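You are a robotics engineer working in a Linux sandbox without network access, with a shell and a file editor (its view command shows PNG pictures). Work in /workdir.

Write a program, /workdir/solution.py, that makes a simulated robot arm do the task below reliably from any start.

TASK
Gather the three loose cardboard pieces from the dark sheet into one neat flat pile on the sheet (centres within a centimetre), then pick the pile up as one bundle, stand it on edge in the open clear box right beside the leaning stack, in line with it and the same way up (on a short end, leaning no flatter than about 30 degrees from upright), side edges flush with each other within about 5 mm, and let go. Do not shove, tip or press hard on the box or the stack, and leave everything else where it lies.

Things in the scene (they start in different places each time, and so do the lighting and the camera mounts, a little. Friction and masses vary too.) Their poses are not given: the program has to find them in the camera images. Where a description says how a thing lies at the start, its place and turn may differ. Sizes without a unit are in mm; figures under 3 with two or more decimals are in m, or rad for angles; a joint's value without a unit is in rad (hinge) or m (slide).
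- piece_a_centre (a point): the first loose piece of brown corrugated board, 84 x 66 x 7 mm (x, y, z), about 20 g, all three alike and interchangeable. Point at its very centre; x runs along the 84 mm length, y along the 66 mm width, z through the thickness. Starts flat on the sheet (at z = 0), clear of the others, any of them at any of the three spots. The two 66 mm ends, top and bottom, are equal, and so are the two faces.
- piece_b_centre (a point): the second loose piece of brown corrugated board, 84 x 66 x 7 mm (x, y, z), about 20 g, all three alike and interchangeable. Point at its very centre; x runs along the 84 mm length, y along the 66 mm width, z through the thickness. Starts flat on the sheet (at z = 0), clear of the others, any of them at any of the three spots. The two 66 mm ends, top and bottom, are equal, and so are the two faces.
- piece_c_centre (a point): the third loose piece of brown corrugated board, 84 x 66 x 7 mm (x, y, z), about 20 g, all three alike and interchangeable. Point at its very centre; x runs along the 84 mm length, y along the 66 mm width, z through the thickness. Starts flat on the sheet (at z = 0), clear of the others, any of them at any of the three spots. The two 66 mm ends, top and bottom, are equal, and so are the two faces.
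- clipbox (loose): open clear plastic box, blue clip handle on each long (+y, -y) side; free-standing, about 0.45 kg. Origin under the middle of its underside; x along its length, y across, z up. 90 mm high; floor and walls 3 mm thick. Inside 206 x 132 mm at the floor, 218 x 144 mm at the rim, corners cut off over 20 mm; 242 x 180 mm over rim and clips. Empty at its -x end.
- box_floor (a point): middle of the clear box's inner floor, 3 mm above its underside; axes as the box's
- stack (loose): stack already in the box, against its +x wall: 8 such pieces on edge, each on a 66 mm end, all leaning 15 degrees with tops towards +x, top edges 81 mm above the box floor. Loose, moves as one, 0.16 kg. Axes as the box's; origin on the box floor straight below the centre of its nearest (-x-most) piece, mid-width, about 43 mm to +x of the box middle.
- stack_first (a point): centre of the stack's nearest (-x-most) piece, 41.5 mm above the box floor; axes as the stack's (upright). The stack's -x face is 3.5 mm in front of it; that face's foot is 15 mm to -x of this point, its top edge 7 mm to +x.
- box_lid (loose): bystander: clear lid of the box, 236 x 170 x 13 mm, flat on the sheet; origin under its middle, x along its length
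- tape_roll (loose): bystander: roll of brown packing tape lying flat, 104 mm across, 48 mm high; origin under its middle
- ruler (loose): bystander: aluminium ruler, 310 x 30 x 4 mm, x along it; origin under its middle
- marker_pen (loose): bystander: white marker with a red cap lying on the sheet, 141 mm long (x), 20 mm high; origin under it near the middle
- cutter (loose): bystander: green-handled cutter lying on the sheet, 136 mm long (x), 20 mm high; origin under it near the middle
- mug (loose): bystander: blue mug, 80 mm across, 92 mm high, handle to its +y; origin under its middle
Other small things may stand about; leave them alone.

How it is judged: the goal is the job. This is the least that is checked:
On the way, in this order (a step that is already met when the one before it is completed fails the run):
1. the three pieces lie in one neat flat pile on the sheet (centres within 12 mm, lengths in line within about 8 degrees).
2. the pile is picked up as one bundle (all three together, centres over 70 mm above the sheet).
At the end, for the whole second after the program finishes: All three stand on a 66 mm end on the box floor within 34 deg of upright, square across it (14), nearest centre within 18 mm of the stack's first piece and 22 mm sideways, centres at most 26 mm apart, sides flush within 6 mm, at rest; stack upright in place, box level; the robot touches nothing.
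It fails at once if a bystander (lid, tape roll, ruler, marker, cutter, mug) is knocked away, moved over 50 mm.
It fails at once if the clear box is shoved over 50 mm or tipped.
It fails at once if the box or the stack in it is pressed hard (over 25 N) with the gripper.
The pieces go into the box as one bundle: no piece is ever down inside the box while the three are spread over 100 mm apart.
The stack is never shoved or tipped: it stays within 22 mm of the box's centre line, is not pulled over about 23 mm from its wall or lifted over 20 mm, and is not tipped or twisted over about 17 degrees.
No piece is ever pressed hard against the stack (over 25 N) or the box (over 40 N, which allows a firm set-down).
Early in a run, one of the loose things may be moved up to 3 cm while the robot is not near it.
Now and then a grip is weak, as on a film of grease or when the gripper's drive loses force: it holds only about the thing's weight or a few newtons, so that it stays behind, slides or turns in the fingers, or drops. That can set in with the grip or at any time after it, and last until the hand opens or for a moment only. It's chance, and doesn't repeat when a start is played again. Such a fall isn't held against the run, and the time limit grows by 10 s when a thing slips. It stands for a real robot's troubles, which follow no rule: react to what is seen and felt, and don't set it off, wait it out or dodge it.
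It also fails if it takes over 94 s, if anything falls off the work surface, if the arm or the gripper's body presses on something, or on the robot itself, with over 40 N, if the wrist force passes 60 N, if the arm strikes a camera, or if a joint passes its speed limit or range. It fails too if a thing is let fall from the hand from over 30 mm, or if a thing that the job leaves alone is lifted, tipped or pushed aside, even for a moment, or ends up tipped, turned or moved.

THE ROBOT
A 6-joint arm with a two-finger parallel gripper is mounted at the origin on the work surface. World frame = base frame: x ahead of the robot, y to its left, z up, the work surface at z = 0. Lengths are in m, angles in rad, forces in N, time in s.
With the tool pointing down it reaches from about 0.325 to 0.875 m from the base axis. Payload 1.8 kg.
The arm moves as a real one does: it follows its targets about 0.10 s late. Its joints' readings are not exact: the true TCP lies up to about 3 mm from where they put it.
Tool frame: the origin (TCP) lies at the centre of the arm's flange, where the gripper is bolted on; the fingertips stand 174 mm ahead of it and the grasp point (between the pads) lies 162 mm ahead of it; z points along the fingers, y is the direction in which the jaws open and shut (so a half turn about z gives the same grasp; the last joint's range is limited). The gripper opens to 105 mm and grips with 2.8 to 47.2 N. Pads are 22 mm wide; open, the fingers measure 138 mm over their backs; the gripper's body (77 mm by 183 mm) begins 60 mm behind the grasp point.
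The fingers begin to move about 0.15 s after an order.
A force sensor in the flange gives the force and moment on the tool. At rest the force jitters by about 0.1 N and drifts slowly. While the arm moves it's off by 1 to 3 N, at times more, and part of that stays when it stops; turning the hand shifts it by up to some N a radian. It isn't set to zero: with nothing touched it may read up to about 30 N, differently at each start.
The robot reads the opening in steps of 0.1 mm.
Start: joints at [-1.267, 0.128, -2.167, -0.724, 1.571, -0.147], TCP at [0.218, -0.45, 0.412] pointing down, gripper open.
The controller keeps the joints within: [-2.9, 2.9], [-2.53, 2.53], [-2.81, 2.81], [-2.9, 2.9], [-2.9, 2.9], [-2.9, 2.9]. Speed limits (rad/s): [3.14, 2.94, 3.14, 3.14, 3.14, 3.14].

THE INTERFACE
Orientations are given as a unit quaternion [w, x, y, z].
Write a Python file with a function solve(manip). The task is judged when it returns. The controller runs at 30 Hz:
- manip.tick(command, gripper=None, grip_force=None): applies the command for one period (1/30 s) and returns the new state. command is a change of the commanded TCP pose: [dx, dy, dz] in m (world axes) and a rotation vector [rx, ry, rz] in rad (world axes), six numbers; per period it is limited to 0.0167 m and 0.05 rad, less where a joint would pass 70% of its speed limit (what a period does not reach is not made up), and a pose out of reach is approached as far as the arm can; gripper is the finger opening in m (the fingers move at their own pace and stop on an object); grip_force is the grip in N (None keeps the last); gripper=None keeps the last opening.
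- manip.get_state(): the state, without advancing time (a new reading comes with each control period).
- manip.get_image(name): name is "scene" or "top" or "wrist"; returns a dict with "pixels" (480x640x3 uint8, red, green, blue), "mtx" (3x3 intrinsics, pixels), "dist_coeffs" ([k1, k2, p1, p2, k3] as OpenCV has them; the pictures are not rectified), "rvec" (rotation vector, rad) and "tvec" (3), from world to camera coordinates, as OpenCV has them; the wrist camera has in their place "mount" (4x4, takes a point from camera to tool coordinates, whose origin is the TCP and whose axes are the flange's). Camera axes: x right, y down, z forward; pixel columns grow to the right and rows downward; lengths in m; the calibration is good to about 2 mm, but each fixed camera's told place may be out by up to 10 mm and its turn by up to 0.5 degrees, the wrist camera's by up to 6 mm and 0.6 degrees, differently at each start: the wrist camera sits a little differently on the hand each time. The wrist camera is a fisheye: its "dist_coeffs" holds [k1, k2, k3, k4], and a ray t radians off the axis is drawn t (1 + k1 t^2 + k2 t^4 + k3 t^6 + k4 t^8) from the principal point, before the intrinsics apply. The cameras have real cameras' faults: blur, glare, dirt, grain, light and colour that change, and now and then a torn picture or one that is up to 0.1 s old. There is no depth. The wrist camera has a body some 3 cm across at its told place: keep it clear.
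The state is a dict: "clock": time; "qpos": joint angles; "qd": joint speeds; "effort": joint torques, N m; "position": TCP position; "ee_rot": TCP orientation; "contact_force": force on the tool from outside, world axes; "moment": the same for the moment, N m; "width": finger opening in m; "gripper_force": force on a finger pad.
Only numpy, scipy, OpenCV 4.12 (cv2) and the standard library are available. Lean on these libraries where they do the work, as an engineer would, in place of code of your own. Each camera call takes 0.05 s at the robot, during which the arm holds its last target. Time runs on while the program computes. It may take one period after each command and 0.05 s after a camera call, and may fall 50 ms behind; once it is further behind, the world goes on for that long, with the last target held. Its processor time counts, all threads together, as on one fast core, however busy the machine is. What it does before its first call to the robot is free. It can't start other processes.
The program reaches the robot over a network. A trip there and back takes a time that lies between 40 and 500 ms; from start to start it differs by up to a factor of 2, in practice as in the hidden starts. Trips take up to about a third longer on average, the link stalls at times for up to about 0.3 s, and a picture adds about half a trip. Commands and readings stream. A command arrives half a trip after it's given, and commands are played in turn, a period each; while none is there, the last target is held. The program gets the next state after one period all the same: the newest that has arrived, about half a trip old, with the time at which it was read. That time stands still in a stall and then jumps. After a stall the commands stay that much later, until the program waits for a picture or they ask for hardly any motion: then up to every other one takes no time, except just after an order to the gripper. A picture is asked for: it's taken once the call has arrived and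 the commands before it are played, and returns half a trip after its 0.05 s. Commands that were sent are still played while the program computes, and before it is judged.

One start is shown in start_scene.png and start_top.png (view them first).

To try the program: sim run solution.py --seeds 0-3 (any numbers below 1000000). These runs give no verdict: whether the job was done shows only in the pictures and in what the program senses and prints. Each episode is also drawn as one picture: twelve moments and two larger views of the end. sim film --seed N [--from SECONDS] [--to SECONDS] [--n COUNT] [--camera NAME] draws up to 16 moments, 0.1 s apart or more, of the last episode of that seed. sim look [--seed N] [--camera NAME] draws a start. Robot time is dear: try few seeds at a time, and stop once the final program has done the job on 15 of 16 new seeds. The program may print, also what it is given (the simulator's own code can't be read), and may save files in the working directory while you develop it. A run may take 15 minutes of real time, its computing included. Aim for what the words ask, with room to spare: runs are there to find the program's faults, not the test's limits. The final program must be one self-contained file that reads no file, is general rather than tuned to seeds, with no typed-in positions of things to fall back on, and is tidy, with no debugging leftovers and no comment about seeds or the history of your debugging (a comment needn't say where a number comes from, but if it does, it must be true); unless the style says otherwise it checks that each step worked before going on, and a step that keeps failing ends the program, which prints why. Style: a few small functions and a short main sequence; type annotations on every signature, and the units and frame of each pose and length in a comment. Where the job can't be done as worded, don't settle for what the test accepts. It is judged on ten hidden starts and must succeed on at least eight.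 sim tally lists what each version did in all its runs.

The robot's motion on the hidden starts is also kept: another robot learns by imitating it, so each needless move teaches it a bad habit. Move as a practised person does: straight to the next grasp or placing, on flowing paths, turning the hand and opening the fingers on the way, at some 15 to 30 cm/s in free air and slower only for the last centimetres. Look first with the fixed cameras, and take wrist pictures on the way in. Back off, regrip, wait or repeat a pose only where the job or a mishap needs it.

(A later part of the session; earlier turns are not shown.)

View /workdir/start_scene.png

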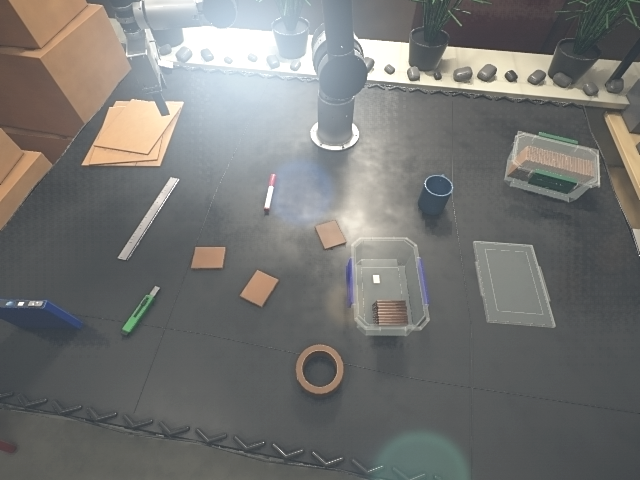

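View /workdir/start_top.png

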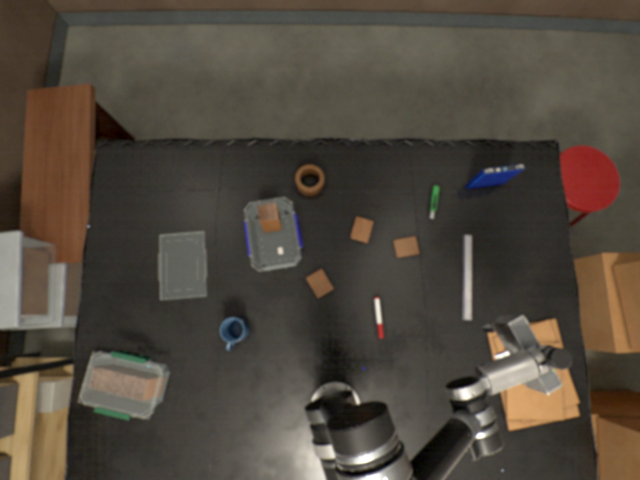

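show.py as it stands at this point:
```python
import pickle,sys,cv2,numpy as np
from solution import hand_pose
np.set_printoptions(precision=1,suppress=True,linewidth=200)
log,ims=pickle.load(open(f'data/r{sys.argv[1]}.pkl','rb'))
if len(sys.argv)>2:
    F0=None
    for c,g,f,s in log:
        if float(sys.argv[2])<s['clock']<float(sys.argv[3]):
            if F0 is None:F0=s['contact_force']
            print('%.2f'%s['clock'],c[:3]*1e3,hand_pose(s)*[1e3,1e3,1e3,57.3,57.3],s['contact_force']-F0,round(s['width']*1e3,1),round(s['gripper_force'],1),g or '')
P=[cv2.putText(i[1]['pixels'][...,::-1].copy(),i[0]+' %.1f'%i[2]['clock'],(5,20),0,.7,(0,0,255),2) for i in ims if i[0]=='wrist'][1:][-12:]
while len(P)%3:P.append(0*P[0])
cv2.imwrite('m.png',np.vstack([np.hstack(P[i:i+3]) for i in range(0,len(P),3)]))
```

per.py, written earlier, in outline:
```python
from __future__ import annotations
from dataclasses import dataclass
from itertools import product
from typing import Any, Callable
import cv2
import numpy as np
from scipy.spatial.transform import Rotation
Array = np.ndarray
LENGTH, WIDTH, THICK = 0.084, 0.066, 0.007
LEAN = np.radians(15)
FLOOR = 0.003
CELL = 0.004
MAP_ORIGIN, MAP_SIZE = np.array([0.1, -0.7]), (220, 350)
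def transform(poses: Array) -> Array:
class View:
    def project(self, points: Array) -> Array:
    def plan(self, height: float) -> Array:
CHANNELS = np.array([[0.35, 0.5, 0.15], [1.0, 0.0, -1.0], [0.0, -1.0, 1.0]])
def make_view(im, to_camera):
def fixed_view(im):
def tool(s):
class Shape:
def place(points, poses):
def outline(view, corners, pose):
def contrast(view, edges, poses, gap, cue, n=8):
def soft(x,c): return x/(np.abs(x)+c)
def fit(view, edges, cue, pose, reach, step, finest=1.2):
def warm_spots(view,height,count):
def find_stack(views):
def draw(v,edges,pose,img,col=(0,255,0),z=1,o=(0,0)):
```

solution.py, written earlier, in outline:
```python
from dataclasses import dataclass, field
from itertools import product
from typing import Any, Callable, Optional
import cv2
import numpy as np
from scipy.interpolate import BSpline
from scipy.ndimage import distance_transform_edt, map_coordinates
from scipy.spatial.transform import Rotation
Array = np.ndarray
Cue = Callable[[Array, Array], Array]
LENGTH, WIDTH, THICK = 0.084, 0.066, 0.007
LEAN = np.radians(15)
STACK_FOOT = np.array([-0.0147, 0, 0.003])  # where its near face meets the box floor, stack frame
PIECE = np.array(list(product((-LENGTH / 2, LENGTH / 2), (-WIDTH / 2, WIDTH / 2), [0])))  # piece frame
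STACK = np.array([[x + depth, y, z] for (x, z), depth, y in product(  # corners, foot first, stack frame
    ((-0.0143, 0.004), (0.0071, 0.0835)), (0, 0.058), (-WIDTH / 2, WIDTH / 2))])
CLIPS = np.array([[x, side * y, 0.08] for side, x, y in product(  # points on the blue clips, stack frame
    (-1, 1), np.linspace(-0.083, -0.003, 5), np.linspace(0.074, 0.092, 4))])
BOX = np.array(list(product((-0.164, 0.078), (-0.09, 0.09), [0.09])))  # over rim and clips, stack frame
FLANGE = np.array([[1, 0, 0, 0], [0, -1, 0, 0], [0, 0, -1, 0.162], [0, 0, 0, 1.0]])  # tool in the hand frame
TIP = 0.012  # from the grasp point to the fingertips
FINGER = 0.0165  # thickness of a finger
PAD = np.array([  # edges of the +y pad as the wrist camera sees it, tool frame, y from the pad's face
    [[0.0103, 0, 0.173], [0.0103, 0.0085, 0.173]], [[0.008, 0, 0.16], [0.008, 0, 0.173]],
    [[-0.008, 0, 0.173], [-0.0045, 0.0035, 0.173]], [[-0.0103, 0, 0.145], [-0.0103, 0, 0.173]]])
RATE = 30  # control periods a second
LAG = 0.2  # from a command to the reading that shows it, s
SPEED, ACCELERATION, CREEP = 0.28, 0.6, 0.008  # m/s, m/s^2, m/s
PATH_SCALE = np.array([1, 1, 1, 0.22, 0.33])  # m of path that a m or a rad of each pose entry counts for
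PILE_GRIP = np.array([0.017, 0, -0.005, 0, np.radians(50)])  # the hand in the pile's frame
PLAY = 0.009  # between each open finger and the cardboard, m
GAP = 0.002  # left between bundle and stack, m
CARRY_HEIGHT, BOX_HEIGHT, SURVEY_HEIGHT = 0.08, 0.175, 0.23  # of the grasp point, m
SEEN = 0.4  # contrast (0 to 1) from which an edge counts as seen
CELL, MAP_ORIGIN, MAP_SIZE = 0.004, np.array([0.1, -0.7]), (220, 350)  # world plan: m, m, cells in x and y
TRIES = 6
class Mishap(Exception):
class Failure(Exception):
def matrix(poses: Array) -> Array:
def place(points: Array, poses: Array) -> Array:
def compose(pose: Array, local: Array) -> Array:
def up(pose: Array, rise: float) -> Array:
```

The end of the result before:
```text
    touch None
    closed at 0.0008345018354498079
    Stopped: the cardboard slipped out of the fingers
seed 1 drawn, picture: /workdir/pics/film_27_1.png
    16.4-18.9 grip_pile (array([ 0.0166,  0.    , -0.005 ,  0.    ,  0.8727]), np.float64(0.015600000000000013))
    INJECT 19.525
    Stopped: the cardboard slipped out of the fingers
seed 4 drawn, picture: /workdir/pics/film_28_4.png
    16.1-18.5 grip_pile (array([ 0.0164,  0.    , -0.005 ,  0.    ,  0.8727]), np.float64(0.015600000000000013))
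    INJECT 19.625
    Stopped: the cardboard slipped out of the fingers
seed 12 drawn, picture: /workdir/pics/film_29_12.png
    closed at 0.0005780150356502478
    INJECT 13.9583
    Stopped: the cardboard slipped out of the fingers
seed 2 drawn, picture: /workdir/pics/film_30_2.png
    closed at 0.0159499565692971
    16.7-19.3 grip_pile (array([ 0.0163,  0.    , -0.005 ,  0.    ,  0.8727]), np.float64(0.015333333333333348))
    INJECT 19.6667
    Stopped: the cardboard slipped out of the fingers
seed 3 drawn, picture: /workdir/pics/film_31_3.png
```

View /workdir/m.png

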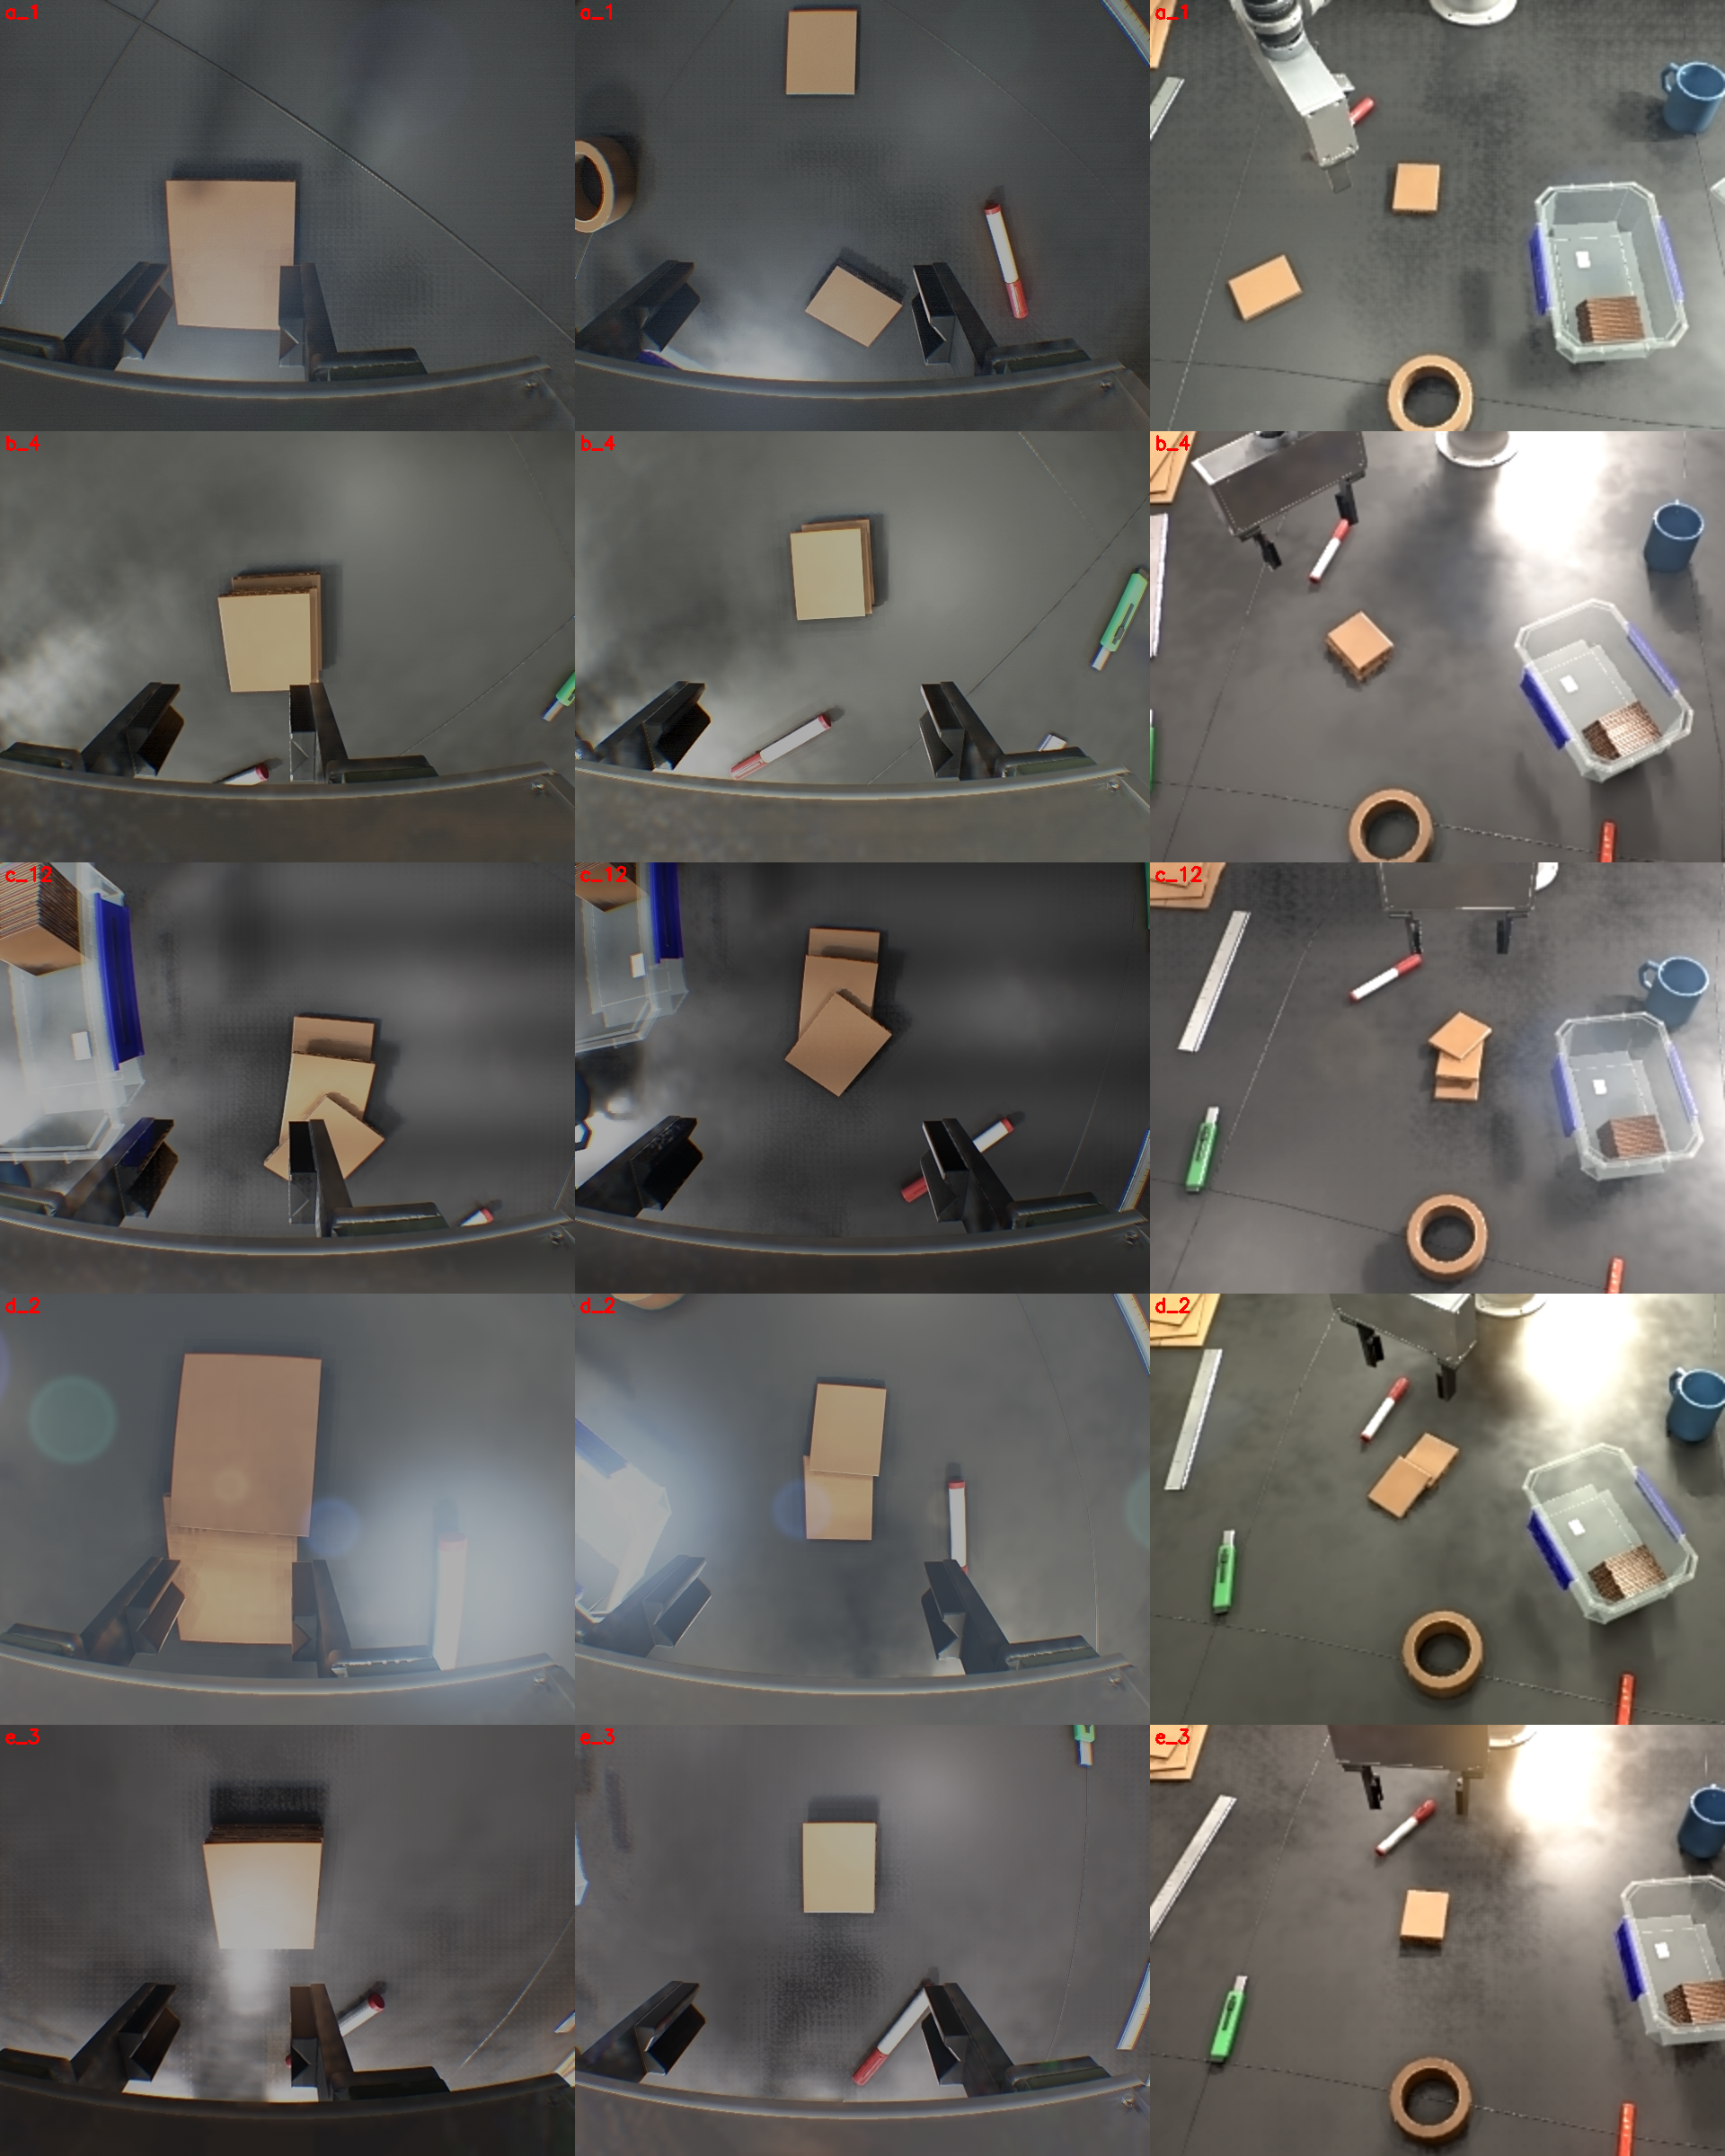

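```bash
cd /workdir; python show.py a_1 12.6 14.2 | cut -c1-130; ls data/info*; cat > t3.py <<'E'
from solution import *
import pickle,glob,time
from per import draw
np.set_printoptions(precision=2,suppress=True,linewidth=170)
class Fake:
    def __init__(s,im,st): s.im,s.state=im,st; s.manip=s; s.sheet=0
    def get_image(s,n): return s.im
    def get_state(s): return s.state
    def wait(s,t): pass
def wview(rec,me,sheet=0):
    f=Fake(rec[1],rec[2]); f.sheet=sheet; e=Eyes(f); e.mount_error=me; v=e.wrist()
    v.px=cv2.remap(rec[1]['pixels'],*e.maps['wrist'],1); return v
def mount(ims):
    e=Eyes(Fake(ims[0][1],ims[0][2])); e.calibrate_wrist(); return e.mount_error
def fine(v,p): return fit(v,outline(v,PIECE,p),piece_cue,p,(.002,.002,.01,.03,.2),.001)
if __name__=='__main__':
  tiles=[]
  for t,inf in zip('a_1 b_4 c_12 d_2 e_3'.split(),sorted(glob.glob('data/info*'))):
    log,ims=pickle.load(open(f'data/r{t}.pkl','rb')); stack,piles,sh,me,sheet=pickle.load(open(inf,'rb'))
    v=wview(ims[-3],me,sheet); img=v.px[...,::-1].copy(); print(t)
    t0=time.process_time(); res=[]
    for spot in warm_spots(v,THICK)[:4]:
        for yaw in np.arange(4)*np.pi/4:
            m=fit_piece(v,np.r_[spot,.014,yaw,0],.04,.35)
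            if m.score>.3: res.append(fine(v,m.pose))
    res.sort(key=lambda m:-m.weakest)
    for m in res[:6]: print('  ',m.pose*[1e3,1e3,1e3,57,57],round(m.score,2),round(m.weakest,2))
    print(time.process_time()-t0)
    for m,c in zip(res[:3][::-1],((255,0,0),(0,0,255),(0,255,0))): draw(v,outline(v,PIECE,m.pose),m.pose,img,c)
    tiles.append(img[20:440,200:520])
  cv2.imwrite('m.png',np.hstack(tiles))
  for s in (0,1,2,4,5):
    log,ims=pickle.load(open(f'data/r_{s}.pkl','rb')); me=mount(ims); W=[i for i in ims if i[0]=='wrist']
    for rec in W[1:-3]:
        v=wview(rec,me,.0004); out=[]
        for spot in warm_spots(v,THICK)[:3]:
            m=fit_piece(v,np.r_[spot,.007,0,0],.02,1.5)
            if m.weakest>.35: out.append((fine(v,m.pose).pose*[1e3,1e3,1e3,57,57])[[2,4]])
        print(s,round(rec[2]['position'][2]-.162,2),*out)
E
OMP_NUM_THREADS=1 python t3.py
```

View /workdir/m.png

```text
12.64 [ 0.  -0.  -0.8] [ 645.5 -233.6   19.7  -54.7    0.2] [0. 0. 0.] 84.1 0.0 
12.68 [ 0.  -0.  -0.6] [ 645.9 -233.8   19.2  -54.7    0.1] [0.4 0.3 0.5] 84.1 0.0 
12.71 [ 0.  -0.  -0.5] [ 646.3 -234.    18.9  -54.7    0. ] [ 0.2 -0.4  0.6] 84.1 0.0 
12.74 [ 0.  -0.  -0.4] [ 646.6 -234.2   18.7  -54.7   -0. ] [-0.2 -0.4  0.5] 84.1 0.0 
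12.78 [ 0.  -0.  -0.3] [ 646.9 -234.3   18.5  -54.6   -0.1] [-0.1 -0.1  0.1] 84.1 0.0 
12.81 [ 0.  -0.  -0.3] [ 647.1 -234.4   18.3  -54.6   -0.1] [-0.1  0.1  0. ] 84.1 0.0 
12.83 [ 0.   0.  -0.3] [ 647.2 -234.4   18.1  -54.6   -0.2] [ 0.1 -0.3 -0. ] 84.1 0.0 
12.88 [ 0.   0.  -0.3] [ 647.2 -234.5   17.7  -54.6   -0.2] [ 0.2  0.1 -0. ] 84.1 0.0 
12.91 [ 0.   0.  -0.3] [ 647.2 -234.5   17.4  -54.6   -0.2] [ 0.3 -0.1 -0.2] 84.1 0.0 
12.94 [ 0.   0.  -0.3] [ 647.2 -234.5   17.   -54.6   -0.2] [ 0.4 -0.1  0.1] 84.1 0.0 
12.97 [ 0.   0.  -0.3] [ 647.2 -234.4   16.7  -54.6   -0.2] [ 0.5 -0.4 -0. ] 84.1 0.0 
13.01 [ 0.   0.  -0.3] [ 647.2 -234.4   16.3  -54.6   -0.2] [ 0.1 -0.7  0.3] 84.1 0.0 
13.03 [ 0.   0.  -0.3] [ 647.2 -234.4   16.1  -54.6   -0.2] [ 0.3 -0.3  0.4] 84.1 0.0 
13.07 [ 0.   0.  -0.3] [ 647.1 -234.4   15.6  -54.6   -0.2] [0.1 0.2 0.3] 84.1 0.0 
13.10 [ 0.   0.  -0.3] [ 647.1 -234.4   15.4  -54.6   -0.2] [ 0.3 -0.3  0.2] 84.1 0.0 
13.13 [ 0.   0.  -0.3] [ 647.1 -234.4   15.   -54.6   -0.2] [ 0.2 -0.5  0.7] 84.1 0.0 
13.17 [ 0.   0.  -0.3] [ 647.1 -234.4   14.7  -54.6   -0.1] [0.1 0.1 0.4] 84.1 0.0 
13.21 [0. 0. 0.] [ 647.  -234.4   14.3  -54.6   -0.1] [ 0.  -0.3  0.8] 84.1 0.0 0.05
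13.47 [0. 0. 0.] [ 646.9 -234.3   13.1  -54.6   -0.1] [ 0.2 -0.2  0.4] 70.7 0.0 
13.51 [0. 0. 0.] [ 646.9 -234.3   13.1  -54.6   -0.1] [ 0.4 -0.7  0.6] 65.7 25.1 
13.54 [0. 0. 0.] [ 646.9 -234.3   13.1  -54.6   -0.1] [ 0.6 -0.1  0.3] 65.6 25.0 
13.57 [0. 0. 0.] [ 646.9 -234.3   13.1  -54.6   -0.1] [ 0.3 -0.1  0.4] 65.6 25.0 
13.61 [-0.   0.   0.7] [ 646.9 -234.3   13.1  -54.6   -0.1] [ 0.7 -0.1  0.3] 65.6 25.0 
13.64 [-0.   0.   0.7] [ 646.9 -234.3   13.1  -54.6   -0.1] [ 0.5 -0.2  0.2] 65.6 25.0 
13.67 [-0.   0.   1.7] [ 646.9 -234.3   13.1  -54.6   -0.1] [ 0.7 -0.2  0.5] 65.6 25.0 
13.71 [-0.1  0.1  2.3] [ 646.9 -234.3   13.1  -54.6   -0.1] [ 0.5 -0.3  0.3] 65.6 25.0 
13.74 [-0.2  0.2  3. ] [ 646.9 -234.3   13.1  -54.6   -0.1] [ 0.7 -0.4  0.5] 65.9 7.9 
13.78 [-0.4  0.4  3.6] [ 646.9 -234.3   13.1  -54.6   -0.1] [0.6 0.  0.1] 66.0 2.5 
13.81 [-0.7  0.7  4.1] [ 646.9 -234.3   13.5  -54.6   -0.1] [ 0.3 -0.2 -1.4] 66.0 1.3 
13.83 [-1.1  1.1  4.6] [ 647.2 -234.5   14.5  -54.5   -0.2] [ 0.8 -0.5 -1.2] 66.0 1.1 
13.88 [-1.5  1.5  4.7] [ 647.6 -234.6   17.5  -54.4   -0.2] [ 1.  -0.5 -1.8] 65.9 0.9 
13.90 [-1.9  1.9  4.5] [ 647.6 -234.7   20.2  -54.3   -0.2] [ 0.9 -0.3 -1.3] 60.7 0.0 
13.93 [0. 0. 0.] [ 647.1 -234.4   24.5  -54.1   -0.2] [ 0.7 -0.2 -1.4] 55.2 0.0 0.10200000000000001
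13.97 [0. 0. 0.] [ 645.9 -233.8   30.9  -53.8   -0.3] [ 0.9 -0.3 -0.7] 52.2 0.0 
14.01 [0. 0. 0.] [ 645.  -233.4   36.5  -53.5   -0.4] [ 0.6 -0.5 -0.7] 51.1 0.0 
14.04 [0. 0. 0.] [ 644.7 -233.2   41.8  -53.3   -0.6] [ 0.4 -0.4  0.8] 50.5 0.0 
14.07 [0. 0. 0.] [ 644.7 -233.2   45.9  -53.2   -0.8] [0.5 0.3 0.8] 50.3 0.0 
data/info_1799225074.pkl
data/info_1799225113.pkl
data/info_1799225152.pkl
data/info_1799225184.pkl
data/info_1799225219.pkl
a_1
   [ 645.75 -233.      9.    125.04    1.43] 0.75 0.71
   [ 645.75 -232.75    9.    124.8     2.14] 0.74 0.71
   [462.5  -40.5   17.12   2.85  -0.36] 0.73 0.69
   [461.   -37.5   10.88   6.29   7.84] 0.68 0.65
   [448.   -34.25   3.38  97.02  13.54] 0.45 0.02
   [ 658.   -235.75    8.38   34.44    8.55] 0.36 0.01
0.76712628
b_4
   [ 507.5  -119.25   21.5    49.04   -1.78] 0.69 0.64
   [ 508.5  -118.25   22.75   51.06   10.69] 0.66 0.6
   [ 237.75 -174.75    9.62    3.92    3.21] 0.34 0.07
   [ 503.25 -131.75    0.25  137.15  -13.54] 0.4 0.02
0.5765261799999999
c_12
   [433.75 -11.5   14.62 153.9    6.77] 0.67 0.49
   [433.75 -11.5   14.62 -24.94  -6.77] 0.67 0.49
   [476.25  -3.5   22.75   7.72  11.4 ] 0.5 0.09
   [442.75  -9.25   0.25  63.53  -6.41] 0.38 0.04
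0.5625405299999999
d_2
   [438.5  -65.25  17.12 156.03   7.84] 0.54 0.05
   [438.25 -65.    16.5  -22.8   -7.84] 0.54 0.05
   [431.25 -52.75   2.75  66.74   2.14] 0.4 -0.01
   [431.25 -52.75   2.75  66.86   2.49] 0.4 -0.01
0.5259784700000001
e_3
   [487.75 -53.25  24.62   2.49  -2.14] 0.74 0.72
   [489.5  -53.5   26.5    6.29  13.54] 0.62 0.51
   [496.5  -44.25  22.12  91.32   7.12] 0.35 -0.0
0.48158531999999976
0 0.23
0 0.02
0 0.08
1 0.23 [ 8.88 -1.43] [ 8.88 -0.36]
1 0.02
1 0.08 [7.63 0.71]
2 0.23 [ 9.5  -0.36] [13.88  1.43]
2 0.02
2 0.08 [7.31 0.36]
4 0.23 [ 8.25 -1.78] [11.38  2.14]
4 0.08 [7.94 0.36]
4 0.02
4 0.08 [6.69 0.53]
5 0.23 [ 8.25 -0.71] [ 8.25 -0.36] [8.25 0.  ]
5 0.02
5 0.08 [7.   0.18]
```

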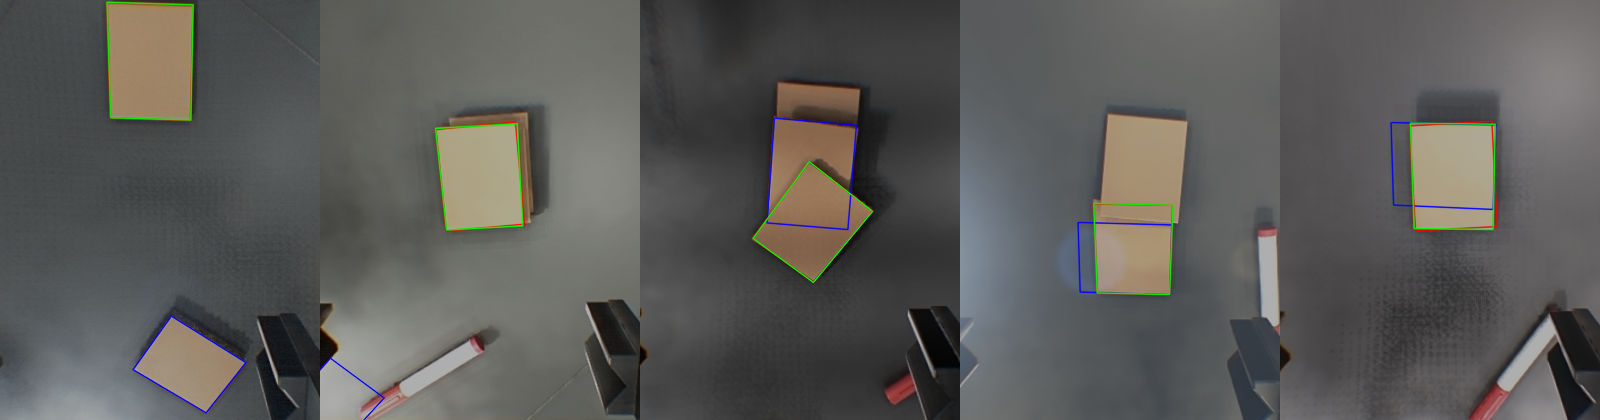

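```bash
cd /workdir; python - <<'E'
import pickle,numpy as np
from solution import *
np.set_printoptions(precision=1,suppress=True,linewidth=200)
for s in (0,1,2,4,5):
    log,ims=pickle.load(open(f'data/r_{s}.pkl','rb'))
    qd=np.array([l[3]['qd'] for l in log]); k=np.abs(qd).max(1).argmax(); print(s,'peak',log[k][3]['clock'],np.abs(qd[k]))
    k=max(i for i,l in enumerate(log[:-30]) if l[1] and l[1]<.09 and l[1]>.08)
    F0=log[k-14][3]['contact_force']
    for l in log[k-6:k+12:2]:
        h=hand_pose(l[3]); Rz=Rotation.from_euler('z',-h[3]); print('   ',round(h[2]*1e3,1),Rz.apply(l[3]['contact_force']-F0),round(l[3]['width']*1e3,1),end='')
    print()
E
```

```text
0 peak 15.25 [0.  0.5 1.3 1.6 0.1 0.1]
    67.6 [ 0.3 -0.7 -1.1] 65.7    67.0 [ 0.6 -0.1 -0.3] 65.7    66.8 [-0.5 -0.8  2.8] 65.7    66.6 [-1.6 -0.9  5.5] 65.7    66.3 [-1.7 -1.4  5. ] 65.7    66.8 [ 0.2 -0.7 -0.9] 65.7    67.5 [ 0.  -0.8 -0.5] 66.0    68.2 [-0.1 -0.5 -0.5] 73.6    69.0 [ 0.1 -0.9 -0.4] 81.3
1 peak 15.8583 [0.1 0.3 0.7 1.7 0.2 0.1]
    67.2 [ 0.3 -0.4  0.4] 65.7    66.6 [ 0.2 -0.1  0.8] 65.7    66.1 [-0.5 -0.7  3.3] 65.7    65.9 [-2.1 -0.9  5.5] 65.7    65.9 [-1.8 -0.4  5.5] 65.7    66.1 [-1.  -0.3  2.1] 65.7    67.0 [ 0.4 -0.2  1.1] 68.8    67.4 [ 0.7 -0.2  1. ] 78.4    68.3 [ 0.4 -0.1  1.2] 82.6
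2 peak 15.0833 [0.  0.3 0.7 1.8 0.  0. ]
    64.0 [ 0.1 -0.6  0.2] 65.7    63.7 [-0.2  0.1  1.9] 65.7    63.5 [-1.   0.7  3.7] 65.7    63.3 [-1.  -0.2  4.8] 65.7    63.2 [-0.8 -1.3  4.7] 65.7    63.4 [ 0.2 -0.2 -0.1] 65.7    64.1 [ 1.6 -0.2 -1. ] 67.2    64.9 [ 1.4 -0.2 -0.7] 76.2    65.7 [ 1.3 -0.2 -0.8] 81.7
4 peak 9.0083 [0.2 0.  0.1 0.  0.  0.9]
    65.8 [0.2 0.2 0. ] 65.7    65.2 [-0.4  0.2  0.8] 65.7    65.0 [-1.6  0.2  3. ] 65.7    64.7 [-3.2  1.1  4.3] 65.7    64.3 [-2.7  0.3  3.1] 65.7    64.4 [-2.2  0.7  1.6] 65.7    65.2 [-1.9  0.5  0.3] 66.0    66.0 [ 0.5 -0.5 -0.2] 73.4    66.8 [ 0.6  0.1 -0.4] 81.3
5 peak 14.5167 [0.4 0.1 0.1 0.3 0.  1.3]
    68.4 [0.3 0.  0.2] 65.9    67.9 [ 0.3 -0.2  0.9] 65.9    67.6 [-0.4 -0.6  3. ] 65.9    67.3 [-0.6 -2.   4.1] 65.9    66.9 [-0.2 -0.4  1.5] 65.9    67.1 [-0.1 -0.2 -0.3] 65.9    68.0 [ 0.3 -0.8 -0.1] 67.3    68.8 [ 0.2 -0.1  0.5] 76.4    69.7 [ 0.  -0.2 -0. ] 81.7
```

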